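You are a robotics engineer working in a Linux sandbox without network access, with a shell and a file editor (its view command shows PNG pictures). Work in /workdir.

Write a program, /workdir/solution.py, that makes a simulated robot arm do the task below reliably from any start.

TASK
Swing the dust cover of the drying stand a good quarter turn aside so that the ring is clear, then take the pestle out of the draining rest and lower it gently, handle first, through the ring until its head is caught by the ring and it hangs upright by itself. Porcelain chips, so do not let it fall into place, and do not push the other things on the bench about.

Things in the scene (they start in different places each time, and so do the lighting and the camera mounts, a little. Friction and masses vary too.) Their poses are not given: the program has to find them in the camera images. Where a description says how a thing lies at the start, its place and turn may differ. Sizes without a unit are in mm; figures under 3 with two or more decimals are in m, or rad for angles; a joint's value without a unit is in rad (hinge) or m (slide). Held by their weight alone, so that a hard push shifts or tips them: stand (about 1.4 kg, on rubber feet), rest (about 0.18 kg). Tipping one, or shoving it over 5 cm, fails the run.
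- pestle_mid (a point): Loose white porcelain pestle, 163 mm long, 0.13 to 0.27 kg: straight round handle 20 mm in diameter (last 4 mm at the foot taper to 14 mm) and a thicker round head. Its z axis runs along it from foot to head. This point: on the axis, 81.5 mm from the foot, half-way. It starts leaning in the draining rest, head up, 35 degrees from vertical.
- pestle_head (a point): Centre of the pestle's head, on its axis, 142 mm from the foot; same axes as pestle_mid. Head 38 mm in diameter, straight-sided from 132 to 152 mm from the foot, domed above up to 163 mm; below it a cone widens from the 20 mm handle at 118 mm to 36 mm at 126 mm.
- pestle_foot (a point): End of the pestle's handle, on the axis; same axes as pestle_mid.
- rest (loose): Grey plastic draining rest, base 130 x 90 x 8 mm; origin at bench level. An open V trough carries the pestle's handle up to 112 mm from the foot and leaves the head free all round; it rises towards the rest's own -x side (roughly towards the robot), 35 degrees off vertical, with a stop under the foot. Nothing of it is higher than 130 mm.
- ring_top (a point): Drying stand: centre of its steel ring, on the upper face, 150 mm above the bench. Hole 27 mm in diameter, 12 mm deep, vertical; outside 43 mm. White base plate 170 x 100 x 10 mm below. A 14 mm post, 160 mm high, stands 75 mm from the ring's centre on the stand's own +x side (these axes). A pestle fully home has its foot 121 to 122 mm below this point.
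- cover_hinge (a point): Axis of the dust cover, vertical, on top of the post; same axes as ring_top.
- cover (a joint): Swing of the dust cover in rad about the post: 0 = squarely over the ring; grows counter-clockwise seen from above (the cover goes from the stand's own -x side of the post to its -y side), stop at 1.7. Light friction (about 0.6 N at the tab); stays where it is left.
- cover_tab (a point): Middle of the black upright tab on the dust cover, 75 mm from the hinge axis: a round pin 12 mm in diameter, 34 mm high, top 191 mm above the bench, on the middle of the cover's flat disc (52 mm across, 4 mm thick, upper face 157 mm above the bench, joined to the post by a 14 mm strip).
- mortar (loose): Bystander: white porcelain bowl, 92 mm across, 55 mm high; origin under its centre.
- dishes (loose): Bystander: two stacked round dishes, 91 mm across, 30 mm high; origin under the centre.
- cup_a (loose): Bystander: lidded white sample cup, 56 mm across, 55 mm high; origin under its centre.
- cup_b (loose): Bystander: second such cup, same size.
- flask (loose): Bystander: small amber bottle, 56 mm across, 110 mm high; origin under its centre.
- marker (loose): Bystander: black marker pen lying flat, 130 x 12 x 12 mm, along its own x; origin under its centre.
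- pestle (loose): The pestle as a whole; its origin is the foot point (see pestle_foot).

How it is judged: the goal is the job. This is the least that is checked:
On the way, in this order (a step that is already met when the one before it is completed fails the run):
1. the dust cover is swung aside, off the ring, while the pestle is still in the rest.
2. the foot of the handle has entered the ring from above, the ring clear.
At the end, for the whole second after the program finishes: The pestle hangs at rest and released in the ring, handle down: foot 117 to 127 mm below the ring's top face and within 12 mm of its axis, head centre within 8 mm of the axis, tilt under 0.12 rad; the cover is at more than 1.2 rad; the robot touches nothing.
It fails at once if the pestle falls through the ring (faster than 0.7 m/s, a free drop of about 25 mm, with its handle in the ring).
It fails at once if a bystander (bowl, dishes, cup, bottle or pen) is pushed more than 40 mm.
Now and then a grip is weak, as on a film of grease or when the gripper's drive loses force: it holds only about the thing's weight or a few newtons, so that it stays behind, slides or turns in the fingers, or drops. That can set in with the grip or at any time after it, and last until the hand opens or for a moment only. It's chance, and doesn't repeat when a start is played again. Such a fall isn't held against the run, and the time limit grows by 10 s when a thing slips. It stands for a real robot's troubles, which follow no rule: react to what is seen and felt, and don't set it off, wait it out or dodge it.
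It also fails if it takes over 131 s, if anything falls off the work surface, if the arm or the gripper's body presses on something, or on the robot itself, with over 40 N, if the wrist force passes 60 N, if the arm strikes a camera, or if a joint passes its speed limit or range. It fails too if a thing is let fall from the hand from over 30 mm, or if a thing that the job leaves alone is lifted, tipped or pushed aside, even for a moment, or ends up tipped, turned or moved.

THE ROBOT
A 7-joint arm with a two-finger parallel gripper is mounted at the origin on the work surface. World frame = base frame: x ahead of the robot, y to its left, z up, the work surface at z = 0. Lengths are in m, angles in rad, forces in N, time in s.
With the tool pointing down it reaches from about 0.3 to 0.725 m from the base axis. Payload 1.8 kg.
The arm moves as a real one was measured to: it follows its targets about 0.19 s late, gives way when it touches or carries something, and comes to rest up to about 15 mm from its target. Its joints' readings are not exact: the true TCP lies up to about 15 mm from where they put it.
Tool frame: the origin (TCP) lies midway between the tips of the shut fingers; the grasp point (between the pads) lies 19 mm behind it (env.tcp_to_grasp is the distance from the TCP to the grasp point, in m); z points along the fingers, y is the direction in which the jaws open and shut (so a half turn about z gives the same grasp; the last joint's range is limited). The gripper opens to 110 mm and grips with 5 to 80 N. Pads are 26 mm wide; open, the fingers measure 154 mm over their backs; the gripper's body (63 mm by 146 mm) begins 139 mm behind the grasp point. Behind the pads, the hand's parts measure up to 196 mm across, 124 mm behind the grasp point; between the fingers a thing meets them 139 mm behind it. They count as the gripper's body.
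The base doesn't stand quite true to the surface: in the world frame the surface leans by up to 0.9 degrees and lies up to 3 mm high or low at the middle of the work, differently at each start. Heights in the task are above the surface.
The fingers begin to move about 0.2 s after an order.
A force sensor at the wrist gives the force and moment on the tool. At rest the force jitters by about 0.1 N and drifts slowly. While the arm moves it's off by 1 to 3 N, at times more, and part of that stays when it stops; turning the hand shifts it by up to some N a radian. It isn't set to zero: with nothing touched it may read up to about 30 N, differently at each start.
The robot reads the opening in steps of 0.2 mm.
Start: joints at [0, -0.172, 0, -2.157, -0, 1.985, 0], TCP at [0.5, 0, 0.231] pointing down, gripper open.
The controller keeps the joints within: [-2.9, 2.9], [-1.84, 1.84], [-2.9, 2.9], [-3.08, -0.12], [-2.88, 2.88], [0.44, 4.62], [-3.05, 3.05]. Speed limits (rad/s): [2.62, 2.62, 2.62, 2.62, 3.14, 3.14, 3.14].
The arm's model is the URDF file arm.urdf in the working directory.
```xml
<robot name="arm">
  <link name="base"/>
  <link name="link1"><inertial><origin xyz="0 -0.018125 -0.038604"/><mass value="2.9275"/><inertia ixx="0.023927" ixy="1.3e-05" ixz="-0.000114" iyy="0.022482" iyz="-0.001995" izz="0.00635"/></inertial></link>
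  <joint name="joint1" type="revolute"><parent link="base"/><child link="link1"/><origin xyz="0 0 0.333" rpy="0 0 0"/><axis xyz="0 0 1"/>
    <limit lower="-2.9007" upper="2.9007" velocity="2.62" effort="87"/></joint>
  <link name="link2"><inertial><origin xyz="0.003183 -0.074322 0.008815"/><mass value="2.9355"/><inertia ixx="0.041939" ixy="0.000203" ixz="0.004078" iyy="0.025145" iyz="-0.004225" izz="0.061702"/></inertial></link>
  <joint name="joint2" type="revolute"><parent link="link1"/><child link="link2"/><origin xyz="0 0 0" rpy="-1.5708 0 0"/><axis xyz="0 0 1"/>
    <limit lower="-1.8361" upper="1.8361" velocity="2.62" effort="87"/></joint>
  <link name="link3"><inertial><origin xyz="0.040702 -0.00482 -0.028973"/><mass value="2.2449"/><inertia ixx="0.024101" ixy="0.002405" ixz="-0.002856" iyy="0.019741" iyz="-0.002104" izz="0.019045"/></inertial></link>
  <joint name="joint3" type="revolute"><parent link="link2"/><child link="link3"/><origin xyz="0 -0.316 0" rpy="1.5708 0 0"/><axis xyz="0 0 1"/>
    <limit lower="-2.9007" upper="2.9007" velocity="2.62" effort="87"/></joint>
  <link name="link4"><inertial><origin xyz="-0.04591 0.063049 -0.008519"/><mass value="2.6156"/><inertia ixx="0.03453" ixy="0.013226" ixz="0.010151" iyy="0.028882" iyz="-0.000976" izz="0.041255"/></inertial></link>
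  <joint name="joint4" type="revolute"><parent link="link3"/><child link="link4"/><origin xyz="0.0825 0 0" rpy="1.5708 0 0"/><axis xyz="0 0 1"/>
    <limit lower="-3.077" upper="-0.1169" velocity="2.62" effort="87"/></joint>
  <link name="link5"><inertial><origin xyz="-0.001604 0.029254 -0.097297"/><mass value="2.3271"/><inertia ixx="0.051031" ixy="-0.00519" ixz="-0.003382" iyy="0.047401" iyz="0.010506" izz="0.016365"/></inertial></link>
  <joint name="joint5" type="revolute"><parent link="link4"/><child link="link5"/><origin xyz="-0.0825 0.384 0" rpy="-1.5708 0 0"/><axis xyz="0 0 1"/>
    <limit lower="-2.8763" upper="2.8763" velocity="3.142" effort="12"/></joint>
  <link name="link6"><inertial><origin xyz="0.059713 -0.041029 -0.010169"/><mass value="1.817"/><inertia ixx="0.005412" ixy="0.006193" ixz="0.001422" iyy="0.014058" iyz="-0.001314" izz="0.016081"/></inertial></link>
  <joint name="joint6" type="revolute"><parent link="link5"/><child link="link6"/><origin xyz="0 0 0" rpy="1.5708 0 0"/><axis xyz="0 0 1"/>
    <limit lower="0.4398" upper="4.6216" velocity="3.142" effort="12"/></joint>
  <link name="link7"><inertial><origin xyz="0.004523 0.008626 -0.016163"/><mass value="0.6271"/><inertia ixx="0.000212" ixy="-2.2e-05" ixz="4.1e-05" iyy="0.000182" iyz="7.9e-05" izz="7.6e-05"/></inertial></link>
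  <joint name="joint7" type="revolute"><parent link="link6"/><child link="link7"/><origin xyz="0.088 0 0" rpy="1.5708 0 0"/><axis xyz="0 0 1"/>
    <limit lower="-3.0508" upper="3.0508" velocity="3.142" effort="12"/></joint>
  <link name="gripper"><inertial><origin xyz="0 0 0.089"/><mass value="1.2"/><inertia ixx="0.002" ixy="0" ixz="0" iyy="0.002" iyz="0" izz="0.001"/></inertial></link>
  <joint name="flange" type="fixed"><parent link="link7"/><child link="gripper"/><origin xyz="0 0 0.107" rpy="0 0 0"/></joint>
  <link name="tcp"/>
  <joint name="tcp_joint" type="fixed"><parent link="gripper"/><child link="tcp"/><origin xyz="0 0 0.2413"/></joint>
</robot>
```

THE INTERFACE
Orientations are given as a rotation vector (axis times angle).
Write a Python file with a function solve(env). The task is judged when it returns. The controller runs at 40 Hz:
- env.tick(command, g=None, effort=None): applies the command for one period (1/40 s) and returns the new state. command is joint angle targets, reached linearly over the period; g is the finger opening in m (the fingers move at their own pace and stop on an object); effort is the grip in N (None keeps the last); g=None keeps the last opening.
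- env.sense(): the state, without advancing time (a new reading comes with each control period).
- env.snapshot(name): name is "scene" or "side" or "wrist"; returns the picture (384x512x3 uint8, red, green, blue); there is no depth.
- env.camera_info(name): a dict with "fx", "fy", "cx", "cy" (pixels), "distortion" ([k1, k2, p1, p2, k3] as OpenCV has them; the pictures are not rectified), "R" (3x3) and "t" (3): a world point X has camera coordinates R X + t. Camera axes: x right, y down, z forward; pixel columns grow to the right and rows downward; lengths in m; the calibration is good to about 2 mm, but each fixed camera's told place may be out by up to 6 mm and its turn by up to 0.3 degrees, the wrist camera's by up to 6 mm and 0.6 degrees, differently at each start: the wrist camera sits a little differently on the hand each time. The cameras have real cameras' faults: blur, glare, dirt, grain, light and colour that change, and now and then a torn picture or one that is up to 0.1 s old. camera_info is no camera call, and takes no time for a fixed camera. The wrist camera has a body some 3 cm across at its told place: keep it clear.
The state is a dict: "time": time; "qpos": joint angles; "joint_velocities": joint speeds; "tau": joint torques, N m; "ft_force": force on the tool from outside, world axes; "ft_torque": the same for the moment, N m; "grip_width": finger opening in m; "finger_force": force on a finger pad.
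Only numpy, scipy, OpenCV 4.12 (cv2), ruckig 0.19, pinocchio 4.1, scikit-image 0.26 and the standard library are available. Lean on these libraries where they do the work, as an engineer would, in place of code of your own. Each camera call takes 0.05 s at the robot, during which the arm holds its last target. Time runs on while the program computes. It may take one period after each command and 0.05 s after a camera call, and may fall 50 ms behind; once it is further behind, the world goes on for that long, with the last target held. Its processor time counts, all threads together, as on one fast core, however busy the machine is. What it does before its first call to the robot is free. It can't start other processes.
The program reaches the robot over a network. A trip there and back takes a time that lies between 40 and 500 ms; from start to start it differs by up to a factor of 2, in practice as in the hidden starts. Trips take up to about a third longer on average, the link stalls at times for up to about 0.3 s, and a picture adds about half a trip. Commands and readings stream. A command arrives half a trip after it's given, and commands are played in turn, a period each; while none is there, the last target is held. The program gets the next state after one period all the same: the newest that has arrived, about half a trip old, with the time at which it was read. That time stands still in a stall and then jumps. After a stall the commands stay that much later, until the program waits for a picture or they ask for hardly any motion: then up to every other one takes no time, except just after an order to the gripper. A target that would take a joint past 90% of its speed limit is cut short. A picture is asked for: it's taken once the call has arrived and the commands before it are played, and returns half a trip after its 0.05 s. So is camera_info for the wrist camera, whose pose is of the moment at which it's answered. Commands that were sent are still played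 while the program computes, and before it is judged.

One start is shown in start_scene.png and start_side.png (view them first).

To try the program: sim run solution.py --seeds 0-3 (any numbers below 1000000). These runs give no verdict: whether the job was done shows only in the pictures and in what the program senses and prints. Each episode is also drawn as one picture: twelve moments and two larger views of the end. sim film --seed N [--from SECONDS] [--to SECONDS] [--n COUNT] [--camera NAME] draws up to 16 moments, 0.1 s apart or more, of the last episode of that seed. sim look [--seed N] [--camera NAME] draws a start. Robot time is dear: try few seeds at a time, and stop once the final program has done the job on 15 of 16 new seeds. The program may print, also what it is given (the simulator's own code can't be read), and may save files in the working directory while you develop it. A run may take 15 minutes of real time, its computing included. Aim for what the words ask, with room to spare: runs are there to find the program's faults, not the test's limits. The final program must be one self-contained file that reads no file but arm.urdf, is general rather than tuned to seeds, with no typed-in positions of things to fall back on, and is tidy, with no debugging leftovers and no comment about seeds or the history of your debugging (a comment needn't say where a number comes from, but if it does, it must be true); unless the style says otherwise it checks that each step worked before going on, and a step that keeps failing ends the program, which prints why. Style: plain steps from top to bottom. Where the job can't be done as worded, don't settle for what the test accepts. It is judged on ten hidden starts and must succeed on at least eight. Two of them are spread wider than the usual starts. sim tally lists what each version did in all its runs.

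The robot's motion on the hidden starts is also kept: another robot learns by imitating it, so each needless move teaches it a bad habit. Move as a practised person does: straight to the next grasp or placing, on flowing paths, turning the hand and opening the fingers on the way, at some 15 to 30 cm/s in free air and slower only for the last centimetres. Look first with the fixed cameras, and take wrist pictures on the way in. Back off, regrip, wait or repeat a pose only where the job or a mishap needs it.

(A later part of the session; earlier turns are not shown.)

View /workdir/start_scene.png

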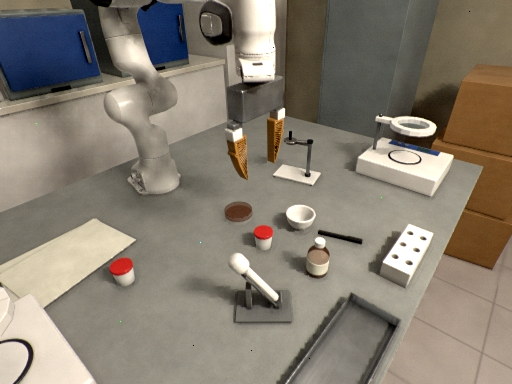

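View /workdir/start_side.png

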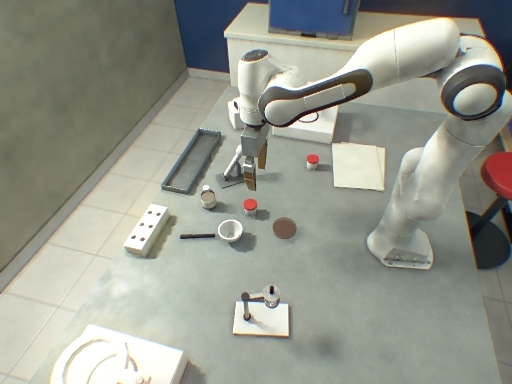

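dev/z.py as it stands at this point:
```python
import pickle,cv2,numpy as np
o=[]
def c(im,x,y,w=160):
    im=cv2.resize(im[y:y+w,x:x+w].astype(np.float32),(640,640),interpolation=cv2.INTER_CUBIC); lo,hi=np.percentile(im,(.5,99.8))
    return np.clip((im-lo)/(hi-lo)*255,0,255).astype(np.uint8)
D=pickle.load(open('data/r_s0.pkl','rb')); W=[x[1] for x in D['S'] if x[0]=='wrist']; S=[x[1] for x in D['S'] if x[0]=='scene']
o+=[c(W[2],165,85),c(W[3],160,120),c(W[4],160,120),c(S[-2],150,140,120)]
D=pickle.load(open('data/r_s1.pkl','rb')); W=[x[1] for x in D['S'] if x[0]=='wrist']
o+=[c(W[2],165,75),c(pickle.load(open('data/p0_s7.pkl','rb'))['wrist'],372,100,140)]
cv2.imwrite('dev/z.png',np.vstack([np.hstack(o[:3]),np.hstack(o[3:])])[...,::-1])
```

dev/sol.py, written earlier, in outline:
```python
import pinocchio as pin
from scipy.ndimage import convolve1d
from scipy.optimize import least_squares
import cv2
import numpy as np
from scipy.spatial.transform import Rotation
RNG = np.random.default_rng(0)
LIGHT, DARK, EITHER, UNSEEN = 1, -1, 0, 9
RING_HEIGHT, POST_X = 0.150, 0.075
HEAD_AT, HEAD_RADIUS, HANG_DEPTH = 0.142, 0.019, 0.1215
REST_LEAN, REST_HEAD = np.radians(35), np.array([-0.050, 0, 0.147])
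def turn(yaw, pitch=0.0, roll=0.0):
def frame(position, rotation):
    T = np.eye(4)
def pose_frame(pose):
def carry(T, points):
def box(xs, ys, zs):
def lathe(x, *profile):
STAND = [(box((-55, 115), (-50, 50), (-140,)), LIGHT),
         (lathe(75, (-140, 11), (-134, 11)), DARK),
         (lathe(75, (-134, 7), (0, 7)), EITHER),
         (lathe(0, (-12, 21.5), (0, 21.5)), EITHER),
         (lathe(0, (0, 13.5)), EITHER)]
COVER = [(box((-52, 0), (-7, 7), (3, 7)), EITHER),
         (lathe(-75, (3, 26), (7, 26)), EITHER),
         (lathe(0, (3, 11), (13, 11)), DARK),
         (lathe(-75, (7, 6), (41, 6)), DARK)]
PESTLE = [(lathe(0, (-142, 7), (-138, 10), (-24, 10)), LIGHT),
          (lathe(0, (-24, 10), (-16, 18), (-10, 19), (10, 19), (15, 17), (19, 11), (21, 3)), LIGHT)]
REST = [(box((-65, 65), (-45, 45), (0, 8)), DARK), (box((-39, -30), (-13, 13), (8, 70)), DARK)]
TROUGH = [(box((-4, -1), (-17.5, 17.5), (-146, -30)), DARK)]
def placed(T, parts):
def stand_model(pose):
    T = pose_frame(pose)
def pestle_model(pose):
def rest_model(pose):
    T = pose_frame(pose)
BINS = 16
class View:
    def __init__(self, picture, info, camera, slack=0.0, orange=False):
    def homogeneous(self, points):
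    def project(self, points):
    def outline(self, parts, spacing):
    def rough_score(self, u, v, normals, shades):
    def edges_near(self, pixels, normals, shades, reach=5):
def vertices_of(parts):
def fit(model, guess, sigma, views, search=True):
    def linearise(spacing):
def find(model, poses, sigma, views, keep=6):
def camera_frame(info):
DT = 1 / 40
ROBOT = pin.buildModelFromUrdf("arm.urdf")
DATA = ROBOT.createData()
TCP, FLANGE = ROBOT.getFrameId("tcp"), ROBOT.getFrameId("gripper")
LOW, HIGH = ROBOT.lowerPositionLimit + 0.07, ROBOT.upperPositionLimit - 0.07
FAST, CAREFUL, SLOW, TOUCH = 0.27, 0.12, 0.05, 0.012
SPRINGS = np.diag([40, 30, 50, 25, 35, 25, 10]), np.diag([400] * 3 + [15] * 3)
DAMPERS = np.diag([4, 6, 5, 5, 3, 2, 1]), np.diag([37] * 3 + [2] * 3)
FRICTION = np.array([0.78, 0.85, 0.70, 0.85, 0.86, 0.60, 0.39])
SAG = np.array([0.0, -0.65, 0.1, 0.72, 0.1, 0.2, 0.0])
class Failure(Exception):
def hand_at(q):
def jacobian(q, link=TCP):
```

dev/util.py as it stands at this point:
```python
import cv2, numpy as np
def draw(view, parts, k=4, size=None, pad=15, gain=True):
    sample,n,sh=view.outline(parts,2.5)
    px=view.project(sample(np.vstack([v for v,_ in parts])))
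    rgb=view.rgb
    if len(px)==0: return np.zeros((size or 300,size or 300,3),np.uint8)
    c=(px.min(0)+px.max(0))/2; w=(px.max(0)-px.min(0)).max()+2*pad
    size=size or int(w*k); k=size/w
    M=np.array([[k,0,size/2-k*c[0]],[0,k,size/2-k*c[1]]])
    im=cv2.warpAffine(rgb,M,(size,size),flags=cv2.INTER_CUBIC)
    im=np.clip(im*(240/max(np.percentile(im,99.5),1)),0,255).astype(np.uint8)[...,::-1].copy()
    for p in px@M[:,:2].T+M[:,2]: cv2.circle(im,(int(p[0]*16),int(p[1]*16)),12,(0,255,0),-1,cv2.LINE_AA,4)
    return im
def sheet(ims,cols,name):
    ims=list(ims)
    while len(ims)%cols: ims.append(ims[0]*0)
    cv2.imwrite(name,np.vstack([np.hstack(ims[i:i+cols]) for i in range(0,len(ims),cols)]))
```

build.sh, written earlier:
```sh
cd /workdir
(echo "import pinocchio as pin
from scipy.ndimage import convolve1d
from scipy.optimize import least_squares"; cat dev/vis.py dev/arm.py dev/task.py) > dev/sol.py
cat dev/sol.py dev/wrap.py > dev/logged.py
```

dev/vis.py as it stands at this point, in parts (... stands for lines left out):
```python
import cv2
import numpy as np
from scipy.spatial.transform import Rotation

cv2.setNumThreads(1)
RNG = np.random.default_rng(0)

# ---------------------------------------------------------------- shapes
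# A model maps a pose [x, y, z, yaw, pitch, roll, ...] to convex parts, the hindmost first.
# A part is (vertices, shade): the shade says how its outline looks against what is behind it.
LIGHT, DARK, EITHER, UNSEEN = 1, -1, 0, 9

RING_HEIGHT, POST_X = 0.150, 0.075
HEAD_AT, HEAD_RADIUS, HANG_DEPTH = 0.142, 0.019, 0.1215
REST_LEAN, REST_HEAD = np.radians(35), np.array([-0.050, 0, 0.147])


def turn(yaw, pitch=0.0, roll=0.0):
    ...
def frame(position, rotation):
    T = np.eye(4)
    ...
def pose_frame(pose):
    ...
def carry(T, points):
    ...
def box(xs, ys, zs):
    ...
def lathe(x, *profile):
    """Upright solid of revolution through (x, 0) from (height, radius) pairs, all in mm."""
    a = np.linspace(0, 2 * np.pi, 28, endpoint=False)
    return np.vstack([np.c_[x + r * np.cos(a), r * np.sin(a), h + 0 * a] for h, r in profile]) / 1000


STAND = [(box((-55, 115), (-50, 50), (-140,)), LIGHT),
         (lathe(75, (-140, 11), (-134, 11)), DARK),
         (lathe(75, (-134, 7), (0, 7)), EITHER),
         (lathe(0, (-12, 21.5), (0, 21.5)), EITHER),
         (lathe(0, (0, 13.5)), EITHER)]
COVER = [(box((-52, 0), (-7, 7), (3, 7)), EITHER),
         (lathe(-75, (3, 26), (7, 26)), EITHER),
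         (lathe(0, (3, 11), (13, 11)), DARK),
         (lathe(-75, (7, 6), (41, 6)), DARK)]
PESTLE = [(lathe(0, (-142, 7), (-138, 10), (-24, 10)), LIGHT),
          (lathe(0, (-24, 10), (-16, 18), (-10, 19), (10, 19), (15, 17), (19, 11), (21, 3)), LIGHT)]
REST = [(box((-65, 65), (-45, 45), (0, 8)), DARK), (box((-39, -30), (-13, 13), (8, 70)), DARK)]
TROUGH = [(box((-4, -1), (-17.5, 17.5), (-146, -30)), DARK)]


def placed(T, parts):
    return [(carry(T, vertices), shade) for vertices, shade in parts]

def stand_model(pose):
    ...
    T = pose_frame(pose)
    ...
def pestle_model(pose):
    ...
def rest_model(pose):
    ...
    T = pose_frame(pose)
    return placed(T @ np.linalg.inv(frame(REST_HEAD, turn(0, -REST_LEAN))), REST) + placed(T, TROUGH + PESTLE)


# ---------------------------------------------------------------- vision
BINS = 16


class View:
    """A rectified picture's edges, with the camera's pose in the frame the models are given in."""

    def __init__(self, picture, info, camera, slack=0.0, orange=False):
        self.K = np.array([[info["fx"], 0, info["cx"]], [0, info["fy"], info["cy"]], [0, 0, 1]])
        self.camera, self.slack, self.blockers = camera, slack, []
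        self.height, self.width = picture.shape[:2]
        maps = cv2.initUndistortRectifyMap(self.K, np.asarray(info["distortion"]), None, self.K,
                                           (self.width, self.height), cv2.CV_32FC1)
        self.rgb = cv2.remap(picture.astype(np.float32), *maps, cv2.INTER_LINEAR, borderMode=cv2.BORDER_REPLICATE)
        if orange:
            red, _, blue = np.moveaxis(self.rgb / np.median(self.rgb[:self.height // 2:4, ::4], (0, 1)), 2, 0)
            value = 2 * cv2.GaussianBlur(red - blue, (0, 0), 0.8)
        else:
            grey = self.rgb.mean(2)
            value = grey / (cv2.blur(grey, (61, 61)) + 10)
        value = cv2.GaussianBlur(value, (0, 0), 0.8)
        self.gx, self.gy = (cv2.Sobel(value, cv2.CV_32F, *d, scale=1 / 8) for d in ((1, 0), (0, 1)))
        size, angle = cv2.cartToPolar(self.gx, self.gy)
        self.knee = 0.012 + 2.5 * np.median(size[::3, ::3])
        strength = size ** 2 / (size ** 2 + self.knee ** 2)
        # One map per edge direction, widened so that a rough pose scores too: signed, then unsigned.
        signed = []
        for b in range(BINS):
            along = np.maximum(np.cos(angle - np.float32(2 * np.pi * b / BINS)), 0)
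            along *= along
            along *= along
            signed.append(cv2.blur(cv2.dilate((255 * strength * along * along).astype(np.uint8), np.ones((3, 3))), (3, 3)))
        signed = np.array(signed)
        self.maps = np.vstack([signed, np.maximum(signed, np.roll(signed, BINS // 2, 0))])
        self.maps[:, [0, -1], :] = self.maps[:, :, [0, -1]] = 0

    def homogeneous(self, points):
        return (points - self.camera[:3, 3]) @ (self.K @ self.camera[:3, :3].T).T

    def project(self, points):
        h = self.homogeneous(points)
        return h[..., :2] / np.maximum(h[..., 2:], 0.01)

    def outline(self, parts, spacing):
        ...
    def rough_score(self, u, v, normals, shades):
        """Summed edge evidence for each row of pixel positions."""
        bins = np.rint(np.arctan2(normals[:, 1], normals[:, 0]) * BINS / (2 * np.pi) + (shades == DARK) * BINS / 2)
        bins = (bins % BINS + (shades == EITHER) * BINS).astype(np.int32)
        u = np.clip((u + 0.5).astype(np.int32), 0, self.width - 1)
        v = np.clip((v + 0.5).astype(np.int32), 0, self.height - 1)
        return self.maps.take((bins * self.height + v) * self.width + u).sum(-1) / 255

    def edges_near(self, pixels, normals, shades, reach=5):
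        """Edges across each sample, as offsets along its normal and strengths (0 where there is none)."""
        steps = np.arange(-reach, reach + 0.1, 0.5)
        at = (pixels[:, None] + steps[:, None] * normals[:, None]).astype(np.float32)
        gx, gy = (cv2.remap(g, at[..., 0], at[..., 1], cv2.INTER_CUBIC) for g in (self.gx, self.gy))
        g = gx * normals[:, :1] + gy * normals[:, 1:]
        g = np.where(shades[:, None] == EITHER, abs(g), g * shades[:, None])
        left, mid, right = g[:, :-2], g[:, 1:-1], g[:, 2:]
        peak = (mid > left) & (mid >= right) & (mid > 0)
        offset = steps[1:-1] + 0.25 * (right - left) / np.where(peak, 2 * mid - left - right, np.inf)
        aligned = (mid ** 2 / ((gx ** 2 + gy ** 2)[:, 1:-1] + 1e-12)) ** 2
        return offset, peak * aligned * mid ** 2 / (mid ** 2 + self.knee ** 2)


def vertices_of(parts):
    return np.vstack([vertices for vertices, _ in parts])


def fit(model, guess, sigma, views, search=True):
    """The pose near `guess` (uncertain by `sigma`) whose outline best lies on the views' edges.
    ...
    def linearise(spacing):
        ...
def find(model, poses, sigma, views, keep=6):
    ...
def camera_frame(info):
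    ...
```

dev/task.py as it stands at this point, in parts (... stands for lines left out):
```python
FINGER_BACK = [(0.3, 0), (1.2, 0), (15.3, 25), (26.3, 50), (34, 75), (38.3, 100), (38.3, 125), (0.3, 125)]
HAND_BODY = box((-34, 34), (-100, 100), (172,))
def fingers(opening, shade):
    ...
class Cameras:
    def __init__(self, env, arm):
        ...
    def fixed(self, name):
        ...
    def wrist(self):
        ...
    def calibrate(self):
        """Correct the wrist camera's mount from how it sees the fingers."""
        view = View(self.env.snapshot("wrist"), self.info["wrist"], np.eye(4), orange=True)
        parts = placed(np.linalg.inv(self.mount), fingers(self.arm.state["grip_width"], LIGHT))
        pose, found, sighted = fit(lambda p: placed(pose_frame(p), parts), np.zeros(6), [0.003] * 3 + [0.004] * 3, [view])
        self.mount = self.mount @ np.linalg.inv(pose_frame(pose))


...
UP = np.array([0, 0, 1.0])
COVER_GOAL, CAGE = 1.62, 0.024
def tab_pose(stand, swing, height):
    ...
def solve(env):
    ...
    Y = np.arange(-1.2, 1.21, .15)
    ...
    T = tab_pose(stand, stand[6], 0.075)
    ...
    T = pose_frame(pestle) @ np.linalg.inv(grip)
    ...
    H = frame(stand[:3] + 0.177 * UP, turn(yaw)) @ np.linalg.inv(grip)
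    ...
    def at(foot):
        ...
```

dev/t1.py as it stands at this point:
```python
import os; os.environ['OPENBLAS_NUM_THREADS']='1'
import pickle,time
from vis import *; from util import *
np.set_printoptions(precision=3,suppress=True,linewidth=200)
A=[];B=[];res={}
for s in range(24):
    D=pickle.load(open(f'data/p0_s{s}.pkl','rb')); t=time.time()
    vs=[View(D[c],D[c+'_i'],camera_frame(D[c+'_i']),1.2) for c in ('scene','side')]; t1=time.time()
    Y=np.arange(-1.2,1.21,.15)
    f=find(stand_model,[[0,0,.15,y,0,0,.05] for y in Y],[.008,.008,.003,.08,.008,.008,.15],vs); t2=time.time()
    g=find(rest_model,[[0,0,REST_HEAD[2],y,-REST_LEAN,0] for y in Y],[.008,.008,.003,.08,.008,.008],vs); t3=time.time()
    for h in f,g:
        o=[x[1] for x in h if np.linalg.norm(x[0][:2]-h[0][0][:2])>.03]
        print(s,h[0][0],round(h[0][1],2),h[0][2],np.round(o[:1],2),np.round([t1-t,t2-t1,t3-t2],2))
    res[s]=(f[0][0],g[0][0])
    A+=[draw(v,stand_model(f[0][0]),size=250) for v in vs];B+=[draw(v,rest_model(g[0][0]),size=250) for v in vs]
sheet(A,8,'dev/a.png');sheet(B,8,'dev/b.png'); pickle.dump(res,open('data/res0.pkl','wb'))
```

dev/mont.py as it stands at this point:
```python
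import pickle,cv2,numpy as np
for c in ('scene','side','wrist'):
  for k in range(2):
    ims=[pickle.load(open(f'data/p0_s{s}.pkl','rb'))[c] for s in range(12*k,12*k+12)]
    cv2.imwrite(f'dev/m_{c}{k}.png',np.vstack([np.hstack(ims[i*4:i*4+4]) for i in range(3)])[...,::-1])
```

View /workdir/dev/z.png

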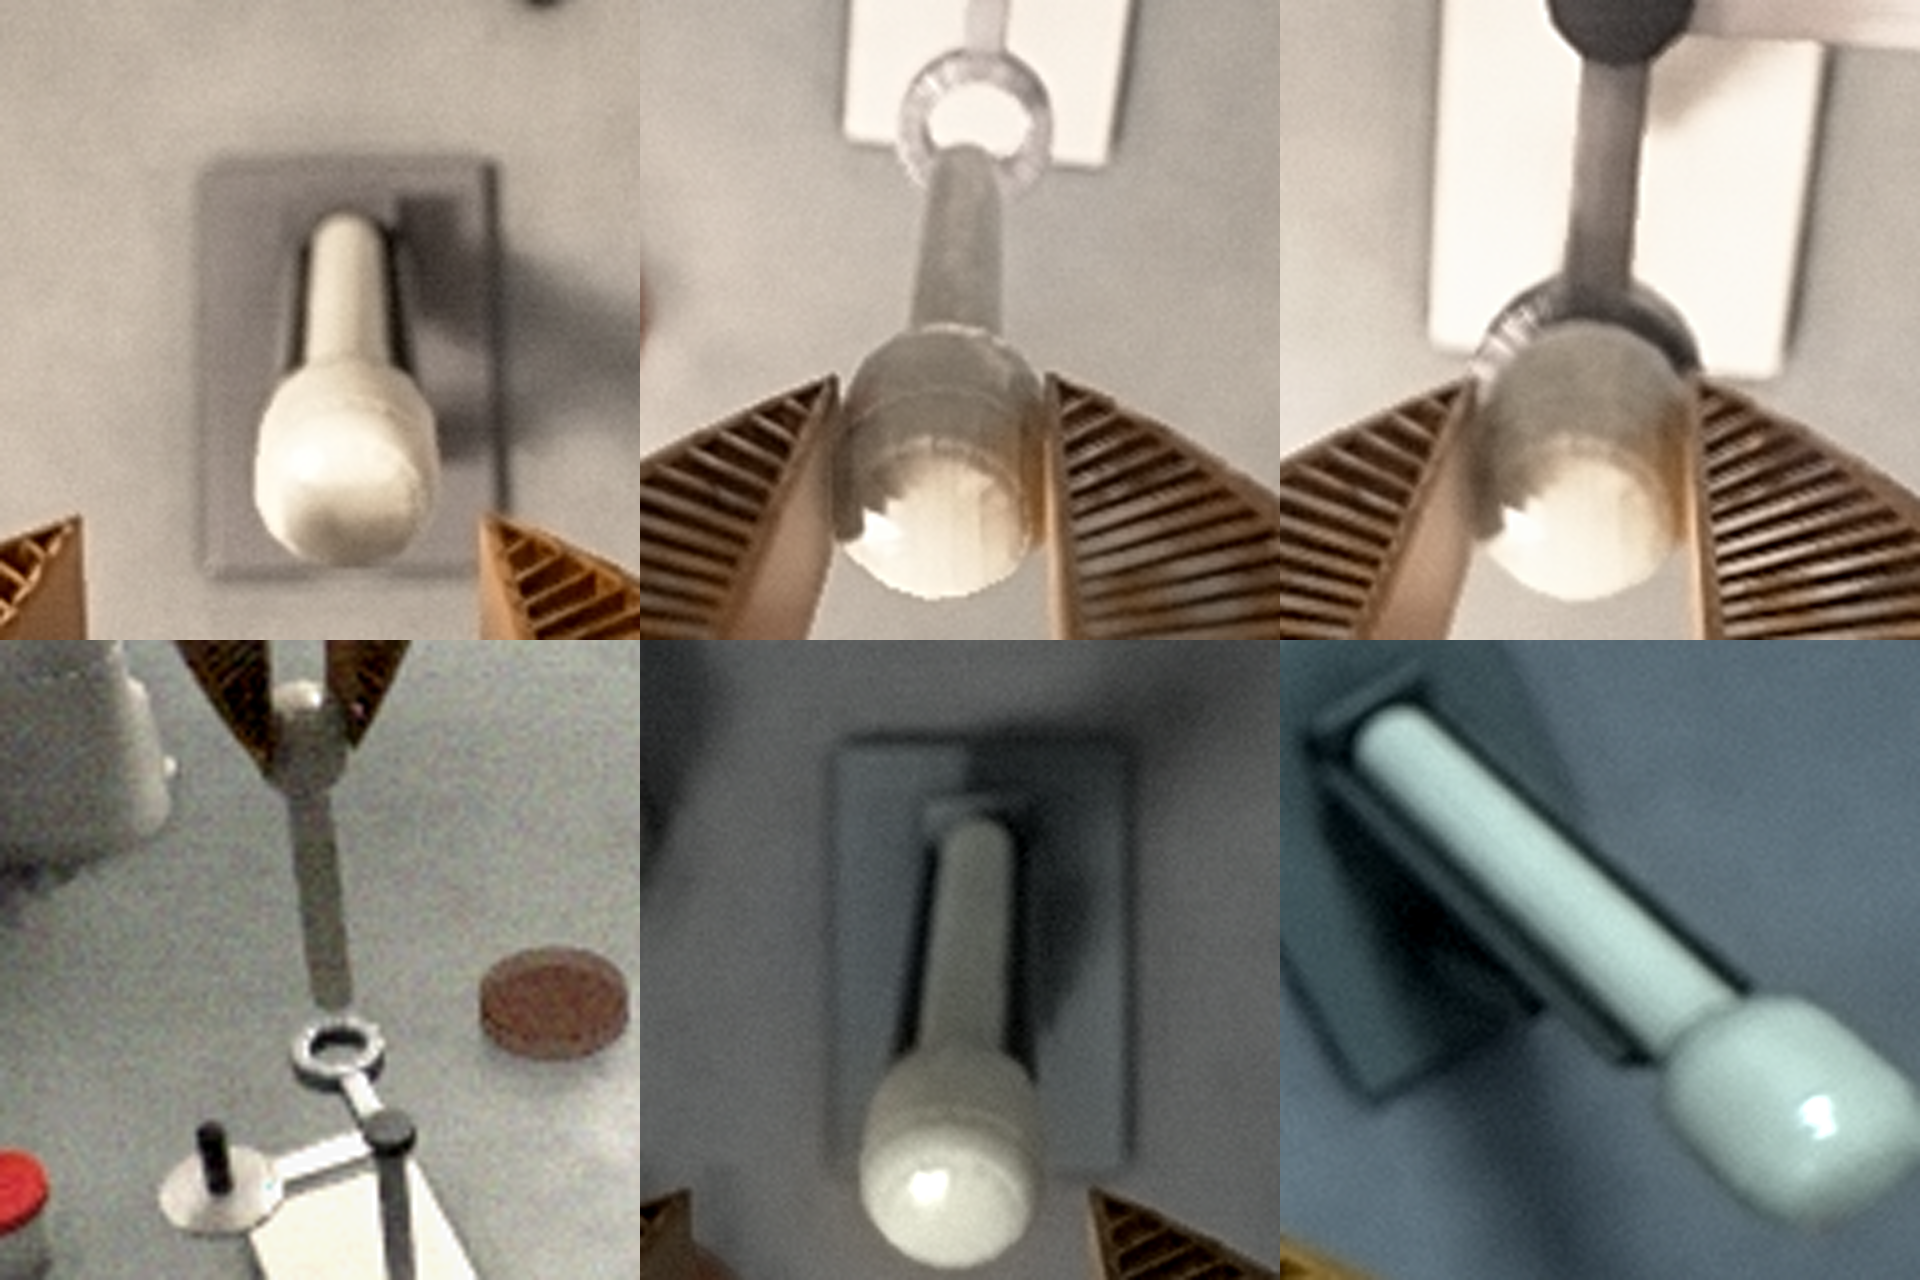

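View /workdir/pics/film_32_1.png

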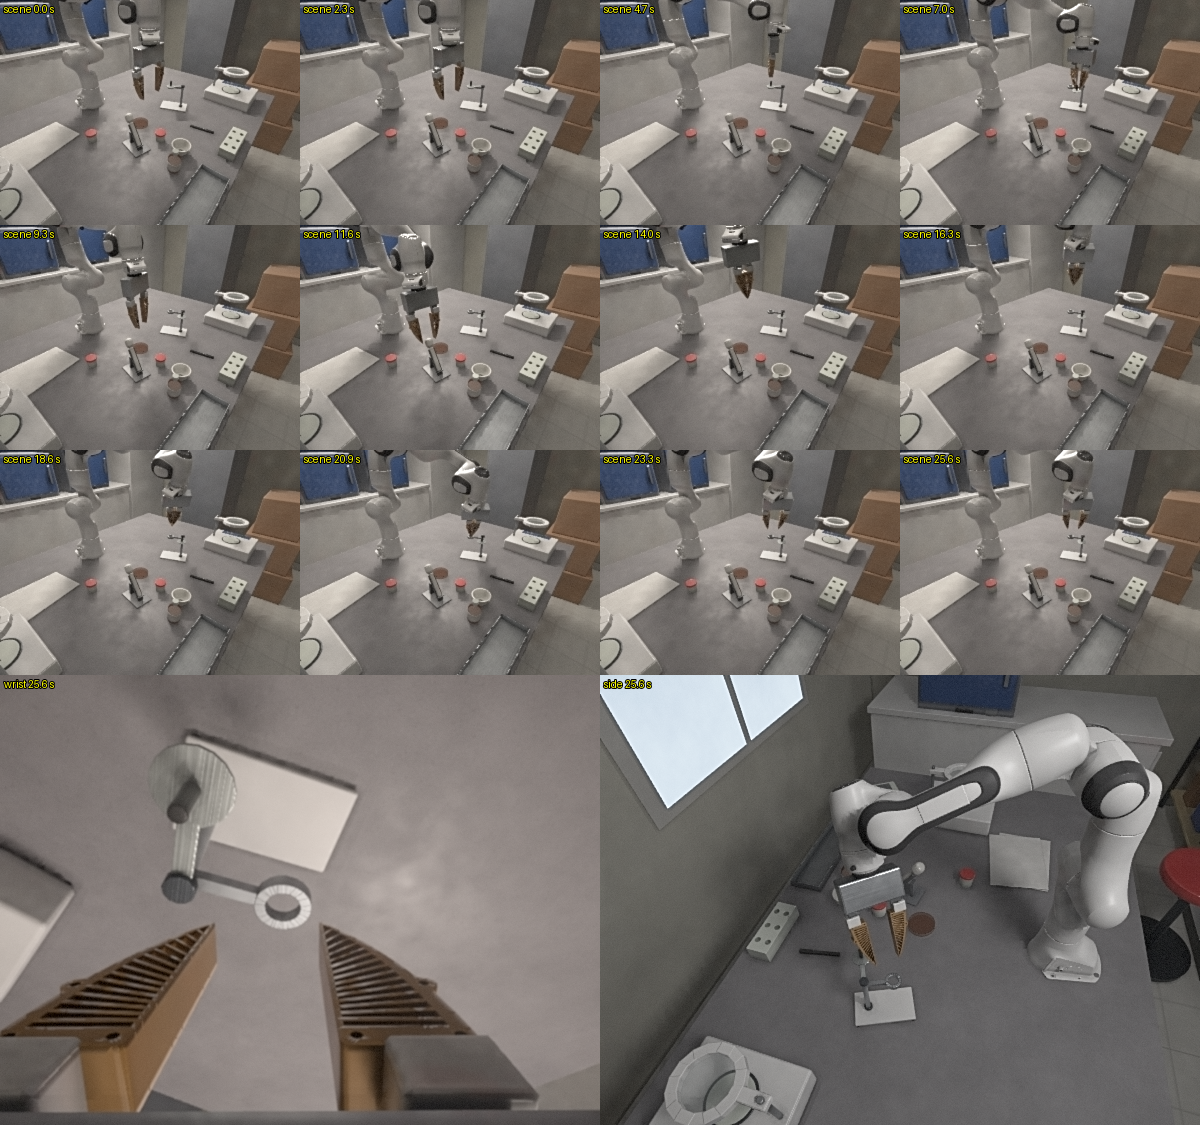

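```bash
cd /workdir; cat > dev/z.py <<'E'
import pickle,cv2,numpy as np
src=[]
for s in (0,1):
    D=pickle.load(open(f'data/r_s{s}.pkl','rb')); W=[x[1] for x in D['S'] if x[0]=='wrist']; src+=[W[2][80:240,165:325]]
    if s==0: src+=[W[3][120:280,160:320]]
for s in (1,2,3): src+=[pickle.load(open(f'data/p1_s{s}.pkl','rb'))['S'][2][1][115:275,165:325]]
def N(a):
    lo,hi=np.percentile(a,(3,97)); return np.clip((cv2.resize(a,(320,320),interpolation=cv2.INTER_CUBIC)-lo)/(hi-lo)*255,0,255).astype(np.uint8)
cols=[]
for im in src:
    f=cv2.GaussianBlur(im.astype(np.float32),(0,0),1); l=np.log(f+3); m=np.median(l,(0,1))
    y=(l[...,0]+l[...,1])/2-l[...,2]; g=l[...,1]-l[...,0]
    cols.append(np.vstack([N(l.mean(2)),N(np.clip(y,np.median(y)-.1,np.median(y)+.15)),N(np.clip(g,np.median(g)-.06,np.median(g)+.08))]))
cv2.imwrite('dev/z.png',np.hstack(cols))
E
python dev/z.py
```

View /workdir/dev/z.png

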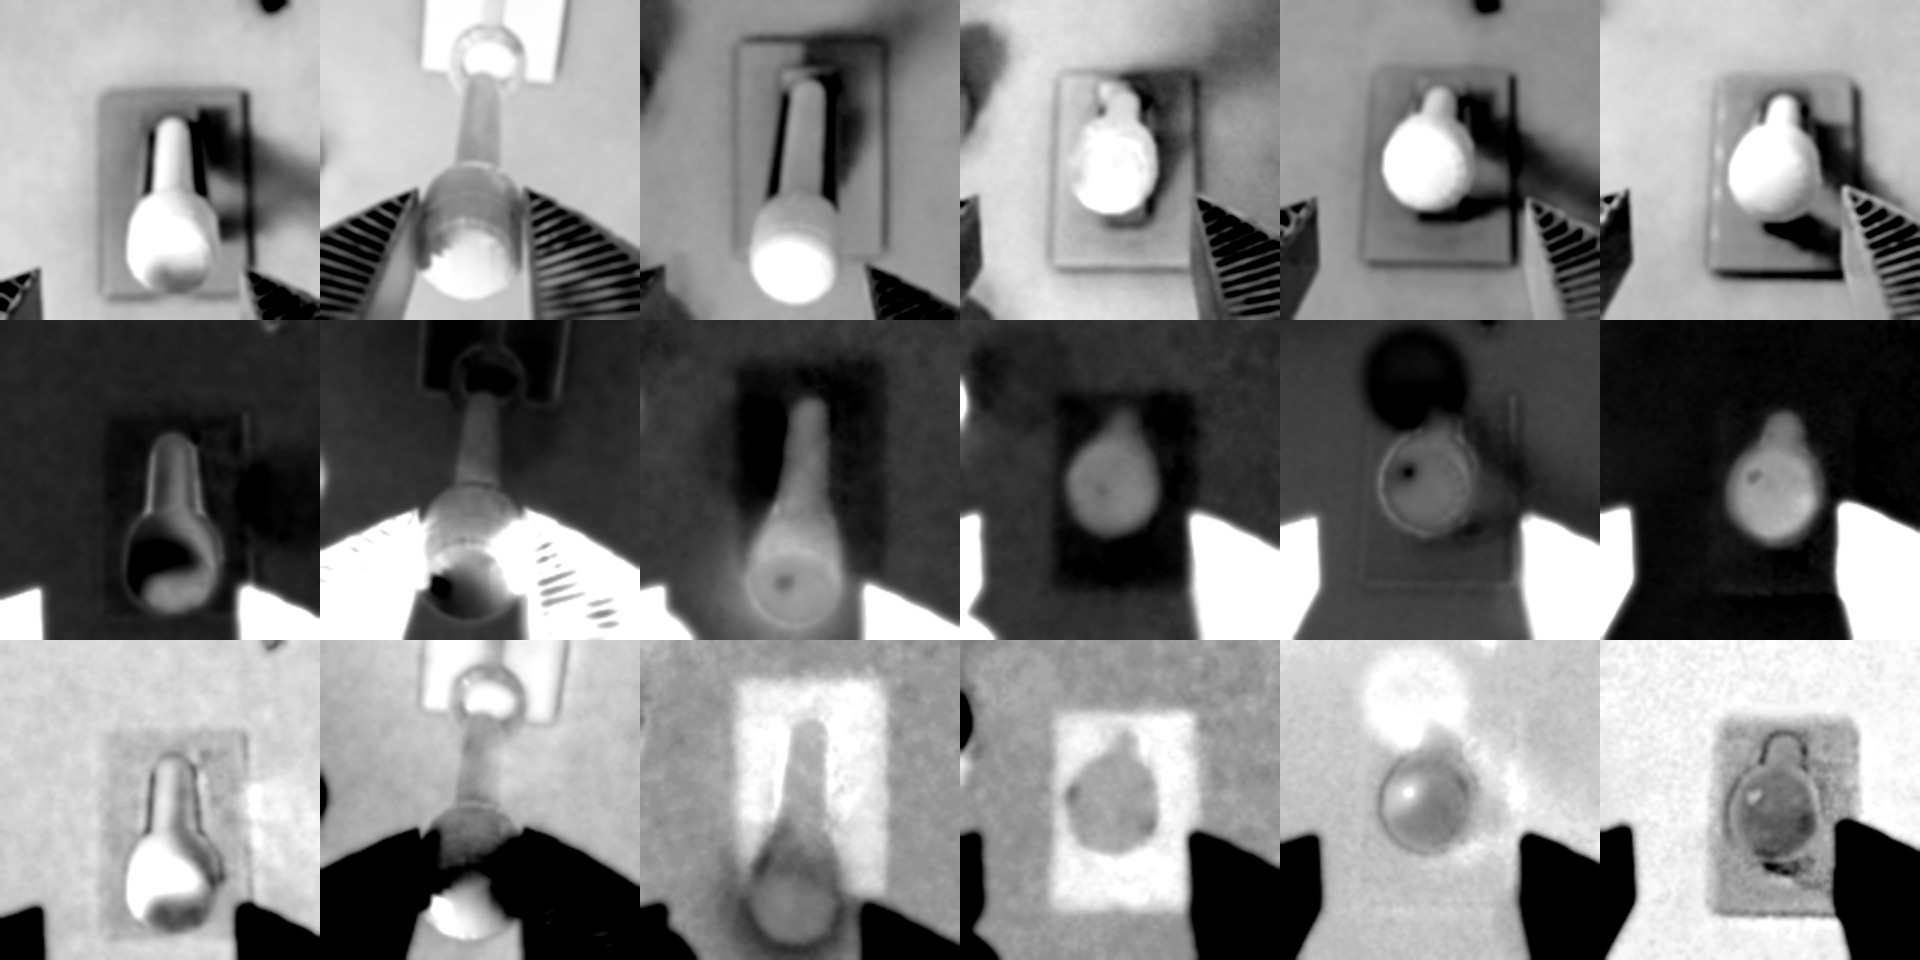

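```bash
cd /workdir; python - <<'E'
s=open('dev/vis.py').read()
a=s.index("class View:"); b=s.index("    def homogeneous")
s=s[:a]+'''class View:
    """A rectified picture's edges in brightness and in yellowness, and the camera's pose."""

    def __init__(self, picture, info, camera, slack=0.0):
        self.K = np.array([[info["fx"], 0, info["cx"]], [0, info["fy"], info["cy"]], [0, 0, 1]])
        self.camera, self.slack, self.blockers = camera, slack, []
        self.height, self.width = picture.shape[:2]
        maps = cv2.initUndistortRectifyMap(self.K, np.asarray(info["distortion"]), None, self.K,
                                           (self.width, self.height), cv2.CV_32FC1)
        self.rgb = cv2.remap(picture.astype(np.float32), *maps, cv2.INTER_LINEAR, borderMode=cv2.BORDER_REPLICATE)
        red, green, blue = cv2.split(self.rgb + 1)
        grey, warm = (red + green + blue) / 3, (red + green) / 2
        yellow = warm / np.median((warm / blue)[60:300:4, 100:400:4]) - blue
        level = cv2.blur(grey, (61, 61)) + 10
        self.channels, maps = [], []
        for value, blur, floor in ((grey, 0.8, 0.008), (yellow, 1.0, 0.003)):
            value = cv2.GaussianBlur(value / level, (0, 0), blur)
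            gx, gy = (cv2.Sobel(value, cv2.CV_32F, *d, scale=1 / 8) for d in ((1, 0), (0, 1)))
            size, angle = cv2.cartToPolar(gx, gy)
            knee = floor + 2 * np.median(size[::4, ::4])
            self.channels.append((gx, gy, knee))
            # One map per edge direction, widened so that a rough pose scores too.
            strength = (255 * size ** 2 / (size ** 2 + knee ** 2)).astype(np.uint8)
            angle = (angle * (255.9 / (2 * np.pi))).astype(np.uint8)
            maps.append(np.array([cv2.blur(cv2.dilate(cv2.multiply(strength, cv2.LUT(angle, lobe), scale=1 / 255),
                                                      np.ones((3, 3))), (3, 3)) for lobe in LOBES]))
        light, yellow = maps
        dark = np.roll(light, BINS // 2, 0)
        either = np.maximum(light, dark)
        self.maps = np.vstack([light, dark, either, np.maximum(light, yellow), np.maximum(either, yellow), yellow])
        self.maps[:, [0, -1], :] = self.maps[:, :, [0, -1]] = 0

'''+s[b:]
s=s.replace("BINS = 16\n","BINS = 16\nLOBES = (255 * np.maximum(np.cos(2 * np.pi * (np.arange(256) / 256 - np.arange(BINS)[:, None] / BINS)), 0) ** 8).astype(np.uint8)\n")
s=s.replace("LIGHT, DARK, EITHER, UNSEEN = 1, -1, 0, 9","LIGHT, DARK, EITHER, IVORY, SHADED_IVORY, ORANGE, UNSEEN = range(7)")
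s=s.replace("""BINS / (2 * np.pi) + (shades == DARK) * BINS / 2)
        bins = (bins % BINS + (shades == EITHER) * BINS)""","""BINS / (2 * np.pi))
        bins = (bins % BINS + shades * BINS)""")
a=s.index("        gx, gy = (cv2.remap(g, at"); b=s.index("def vertices_of")
s=s[:a]+'''        offsets, strengths = [], []
        for (gx, gy, knee), rising, falling in zip(self.channels, ((LIGHT, EITHER, IVORY, SHADED_IVORY), (IVORY, SHADED_IVORY, ORANGE)),
                                                   ((DARK, EITHER, SHADED_IVORY), ())):
            gx, gy = (cv2.remap(g, at[..., 0], at[..., 1], cv2.INTER_CUBIC) for g in (gx, gy))
            g = gx * normals[:, :1] + gy * normals[:, 1:]
            g = np.maximum(g * np.isin(shades, rising)[:, None], -g * np.isin(shades, falling)[:, None])
            left, mid, right = g[:, :-2], g[:, 1:-1], g[:, 2:]
            peak = (mid > left) & (mid >= right) & (mid > 0)
            aligned = (mid ** 2 / ((gx ** 2 + gy ** 2)[:, 1:-1] + 1e-12)) ** 2
            offsets.append(steps[1:-1] + 0.25 * (right - left) / np.where(peak, 2 * mid - left - right, np.inf))
            strengths.append(peak * aligned * mid ** 2 / (mid ** 2 + knee ** 2))
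        return np.hstack(offsets), np.hstack(strengths)


'''+s[b:]
s=s.replace("(-24, 10)), LIGHT)","(-24, 10)), IVORY)").replace("(21, 3)), LIGHT)","(21, 3)), IVORY)")
s=s.replace("REST = [(box((-65, 65), (-45, 45), (0, 8)), DARK), ","REST = [(box((-68, 68), (-48, 48), (0, 6)), DARK), (box((-65, 65), (-45, 45), (8,)), LIGHT), ")
s=s.replace("         (lathe(0, (-12, 21.5)","         (box((20, 68), (-5, 5), (-11, -1)), EITHER),\n         (lathe(0, (-12, 21.5)")
open('dev/vis.py','w').write(s)
s=open('dev/task.py').read()
s=s.replace(", orange=True","").replace('"grip_width"], LIGHT','"grip_width"], ORANGE')
open('dev/task.py','w').write(s)
E
sh dev/build.sh
cat > dev/t8.py <<'E'
import os; os.environ['OPENBLAS_NUM_THREADS']='1'
import sys,pickle,time; sys.path.insert(0,'dev')
from sol import *; from util import *
np.set_printoptions(precision=1,suppress=True,linewidth=200)
res=pickle.load(open('data/res0.pkl','rb'))
def calib(im,info,mount,w):
    view = View(im, info, np.eye(4)); parts = placed(np.linalg.inv(mount), fingers(w, ORANGE))
    pose, found, sighted = fit(lambda p: placed(pose_frame(p), parts), np.zeros(6), [0.003] * 3 + [0.004] * 3, [view])
    return mount @ np.linalg.inv(pose_frame(pose)),pose,found/sighted
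cases=[]
for s in range(24):
    D=pickle.load(open(f'data/p0_s{s}.pkl','rb')); I=D['wrist_i']; H=hand_at(D['s']['qpos']); m0=np.linalg.inv(H)@camera_frame(I)
    m,p,f=calib(D['wrist'],I,m0,.1105)
    if s<4:
        print('cal',s,p*1e3,f*100)
        for x in pickle.load(open(f'data/p1_s{s}.pkl','rb'))['S']:
            _,p,f=calib(x[1],I,m0,x[2]['grip_width']); print('    ',p*1e3,f*100)
        cases.append((s,x[1],I,hand_at(x[2]['qpos']),m,.07))
    if s<2:
        x=[x for x in pickle.load(open(f'data/r_s{s}.pkl','rb'))['S'] if x[0]=='wrist'][2]; cases.append((s,x[1],I,hand_at(x[2]['qpos']),m,.066))
    if s in (0,1,4,7,8,12,13,18): cases.append((s,D['wrist'],I,H,m,.11))
def model(p,d):
    hx,hz,halo,top,tw,td,r,rh=d
    T=pose_frame(p); B=T@np.linalg.inv(frame(np.array([hx,0,hz])/1e3,turn(0,-REST_LEAN)))
    return placed(B,[(box((-65-halo,65+halo),(-45-halo,45+halo),(0,6)),DARK),(box((-65-top,65+top),(-45-top,45+top),(8,)),LIGHT),REST[2]])+placed(T,[(box((-td,-td+3),(-tw,tw),(-146,-30)),DARK)]+[(v*[k,k,1],sh) for (v,sh),k in zip(PESTLE,(r/10,rh/19))])
d=np.array([-50,147,3,0,17.5,4,10,19])
for it in range(5):
  X=[];W=[]
  for s,im,I,H,m,w in cases:
    v=View(im,I,H@m); v.blockers=placed(H,fingers(w,UNSEEN))
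    g=res[s][1].copy(); g[2]=.147; g[4:6]=-REST_LEAN,0
    p,f,n=fit(lambda p:model(p,d),g,[.008,.008,.006,.04,.008,.008],[v])
    x,f,n=fit(lambda p:model(p[:6],p[6:]),np.r_[p,d],[.003,.003,.002,.02,.004,.004,1.5,1,1,.5,1,1,.3,.3],[v],search=False); X.append(x)
    if it==4: print(s,(p-g)*1e3,x[6:],f/n*100); W.append(draw(v,model(p,d),size=400))
  d=np.median(X,0)[6:]; print(d,np.std(X,0)[6:])
sheet(W,5,'dev/b.png')
E
python dev/t8.py
```

View /workdir/dev/b.png

```text
cal 0 [ 1.9  4.  -1.1 -5.9 -5.7 -0.7] [78.5]
     [ 1.9  4.  -1.  -5.8 -5.7 -1. ] [78.5]
     [ 2.   4.   0.9 -7.  -7.  -1.4] [57.8]
     [ 1.4  4.5 -0.5 -7.1 -3.7  1.4] [67.3]
cal 1 [-4.7  2.9 -1.3 -0.7 -0.3 -2.8] [63.3]
     [-4.8  3.  -1.1 -1.6 -0.3 -2.1] [63.]
     [-4.3  3.7  2.9 -2.1 -4.2  0.9] [56.5]
     [-4.5  4.  -0.3 -1.5 -0.8  3.7] [51.2]
cal 2 [-0.2  4.8  1.7  5.1  3.4  0.8] [69.6]
     [-0.1  4.7  1.7  5.1  3.3  0.4] [70.]
     [-0.6  5.2 -0.2  1.9  5.1  2.8] [58.5]
     [-0.1  5.3  1.4  6.9  3.9  2.3] [71.2]
cal 3 [-0.4  0.5 -2.7 -1.  -1.8 -2.1] [72.3]
     [-0.5  0.6 -2.7 -0.7 -1.6 -1.3] [71.3]
     [ 0.3  2.1 -5.1  0.9 -2.7  5. ] [56.7]
     [-0.6  1.2 -2.1 -4.2 -2.3  2.2] [73.3]
[-50.8 147.3   4.2  -0.5  15.5   3.7   9.9  18.9] [0.9 0.6 0.4 0.4 0.8 0.7 0.2 0.2]
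[-51.1 147.5   4.4  -0.6  15.1   3.5   9.8  18.9] [0.6 0.6 0.3 0.3 0.5 0.6 0.2 0.2]
[-51.3 147.8   4.5  -0.6  15.1   3.2   9.8  18.9] [0.6 0.6 0.3 0.3 0.3 0.6 0.2 0.2]
[-51.4 148.1   4.5  -0.6  15.    3.1   9.8  18.8] [0.6 0.6 0.3 0.3 0.3 0.5 0.2 0.2]
0 [ 9.5 -5.   0.5 17.8 -9.9 -4.2] [-52.2 148.2   4.5  -0.6  15.    3.    9.9  19.2] [45.3]
0 [  9.2  -8.4   0.1   9.7 -10.7  -3.7] [-51.9 148.4   4.7  -0.7  15.    3.2  10.1  19. ] [52.3]
0 [  5.2 -12.7  -7.1   6.2 -11.7 -22.5] [-51.4 149.9   4.4  -1.1  16.1   4.1  10.5  18.9] [48.9]
1 [  8.3  -5.1  -2.3  14.7   1.9 -14.8] [-51.1 148.2   4.6  -0.7  14.9   2.9   9.8  18.8] [47.6]
1 [  4.5 -10.1  -3.7  12.8  -3.6 -20.7] [-51.6 148.1   4.6  -1.1  15.3   3.   10.   18.8] [61.5]
1 [  4.8 -15.1  -0.1   6.5 -12.4 -14. ] [-51.2 148.    4.3  -0.6  15.    3.1   9.6  18.7] [56.6]
2 [  5.8  -5.1   1.1  -2.4 -16.5  11.2] [-52.4 147.9   4.6  -0.3  14.8   3.    9.8  19. ] [49.9]
3 [ -4.4  -5.   -6.  -15.2 -10.9  -7.2] [-51.6 147.9   4.5  -0.1  14.8   3.1   9.7  18.6] [47.8]
4 [  9.1 -12.5  -4.8  25.4   5.6 -28.5] [-51.1 148.7   4.5  -0.7  15.    2.6  10.1  18.8] [64.3]
7 [  1.5 -21.3  -7.9  -2.4 -19.2   0.7] [-51.9 148.4   3.6  -0.4  14.4   2.9   9.6  18.1] [58.1]
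8 [  1.9  -4.6  -7.2  17.    5.6 -17.9] [-50.8 149.    4.   -0.1  15.1   1.8   9.6  18.8] [55.7]
12 [ -1.8 -14.7  -3.5  26.2 -13.3 -18. ] [-50.5 148.4   4.4  -0.6  15.3   2.3   9.8  18.6] [49.9]
13 [  5.3 -16.5  -1.   13.   -0.7  -8.3] [-50.5 147.7   4.3  -0.1  15.4   2.7   9.6  18.8] [50.]
18 [  3.5 -18.3   0.9 -14.8  -5.5 -18.2] [-51.6 148.4   4.6  -0.6  15.    2.5   9.9  18.9] [56.7]
[-51.5 148.3   4.5  -0.6  15.    2.9   9.8  18.8] [0.6 0.5 0.3 0.3 0.4 0.5 0.2 0.2]
```

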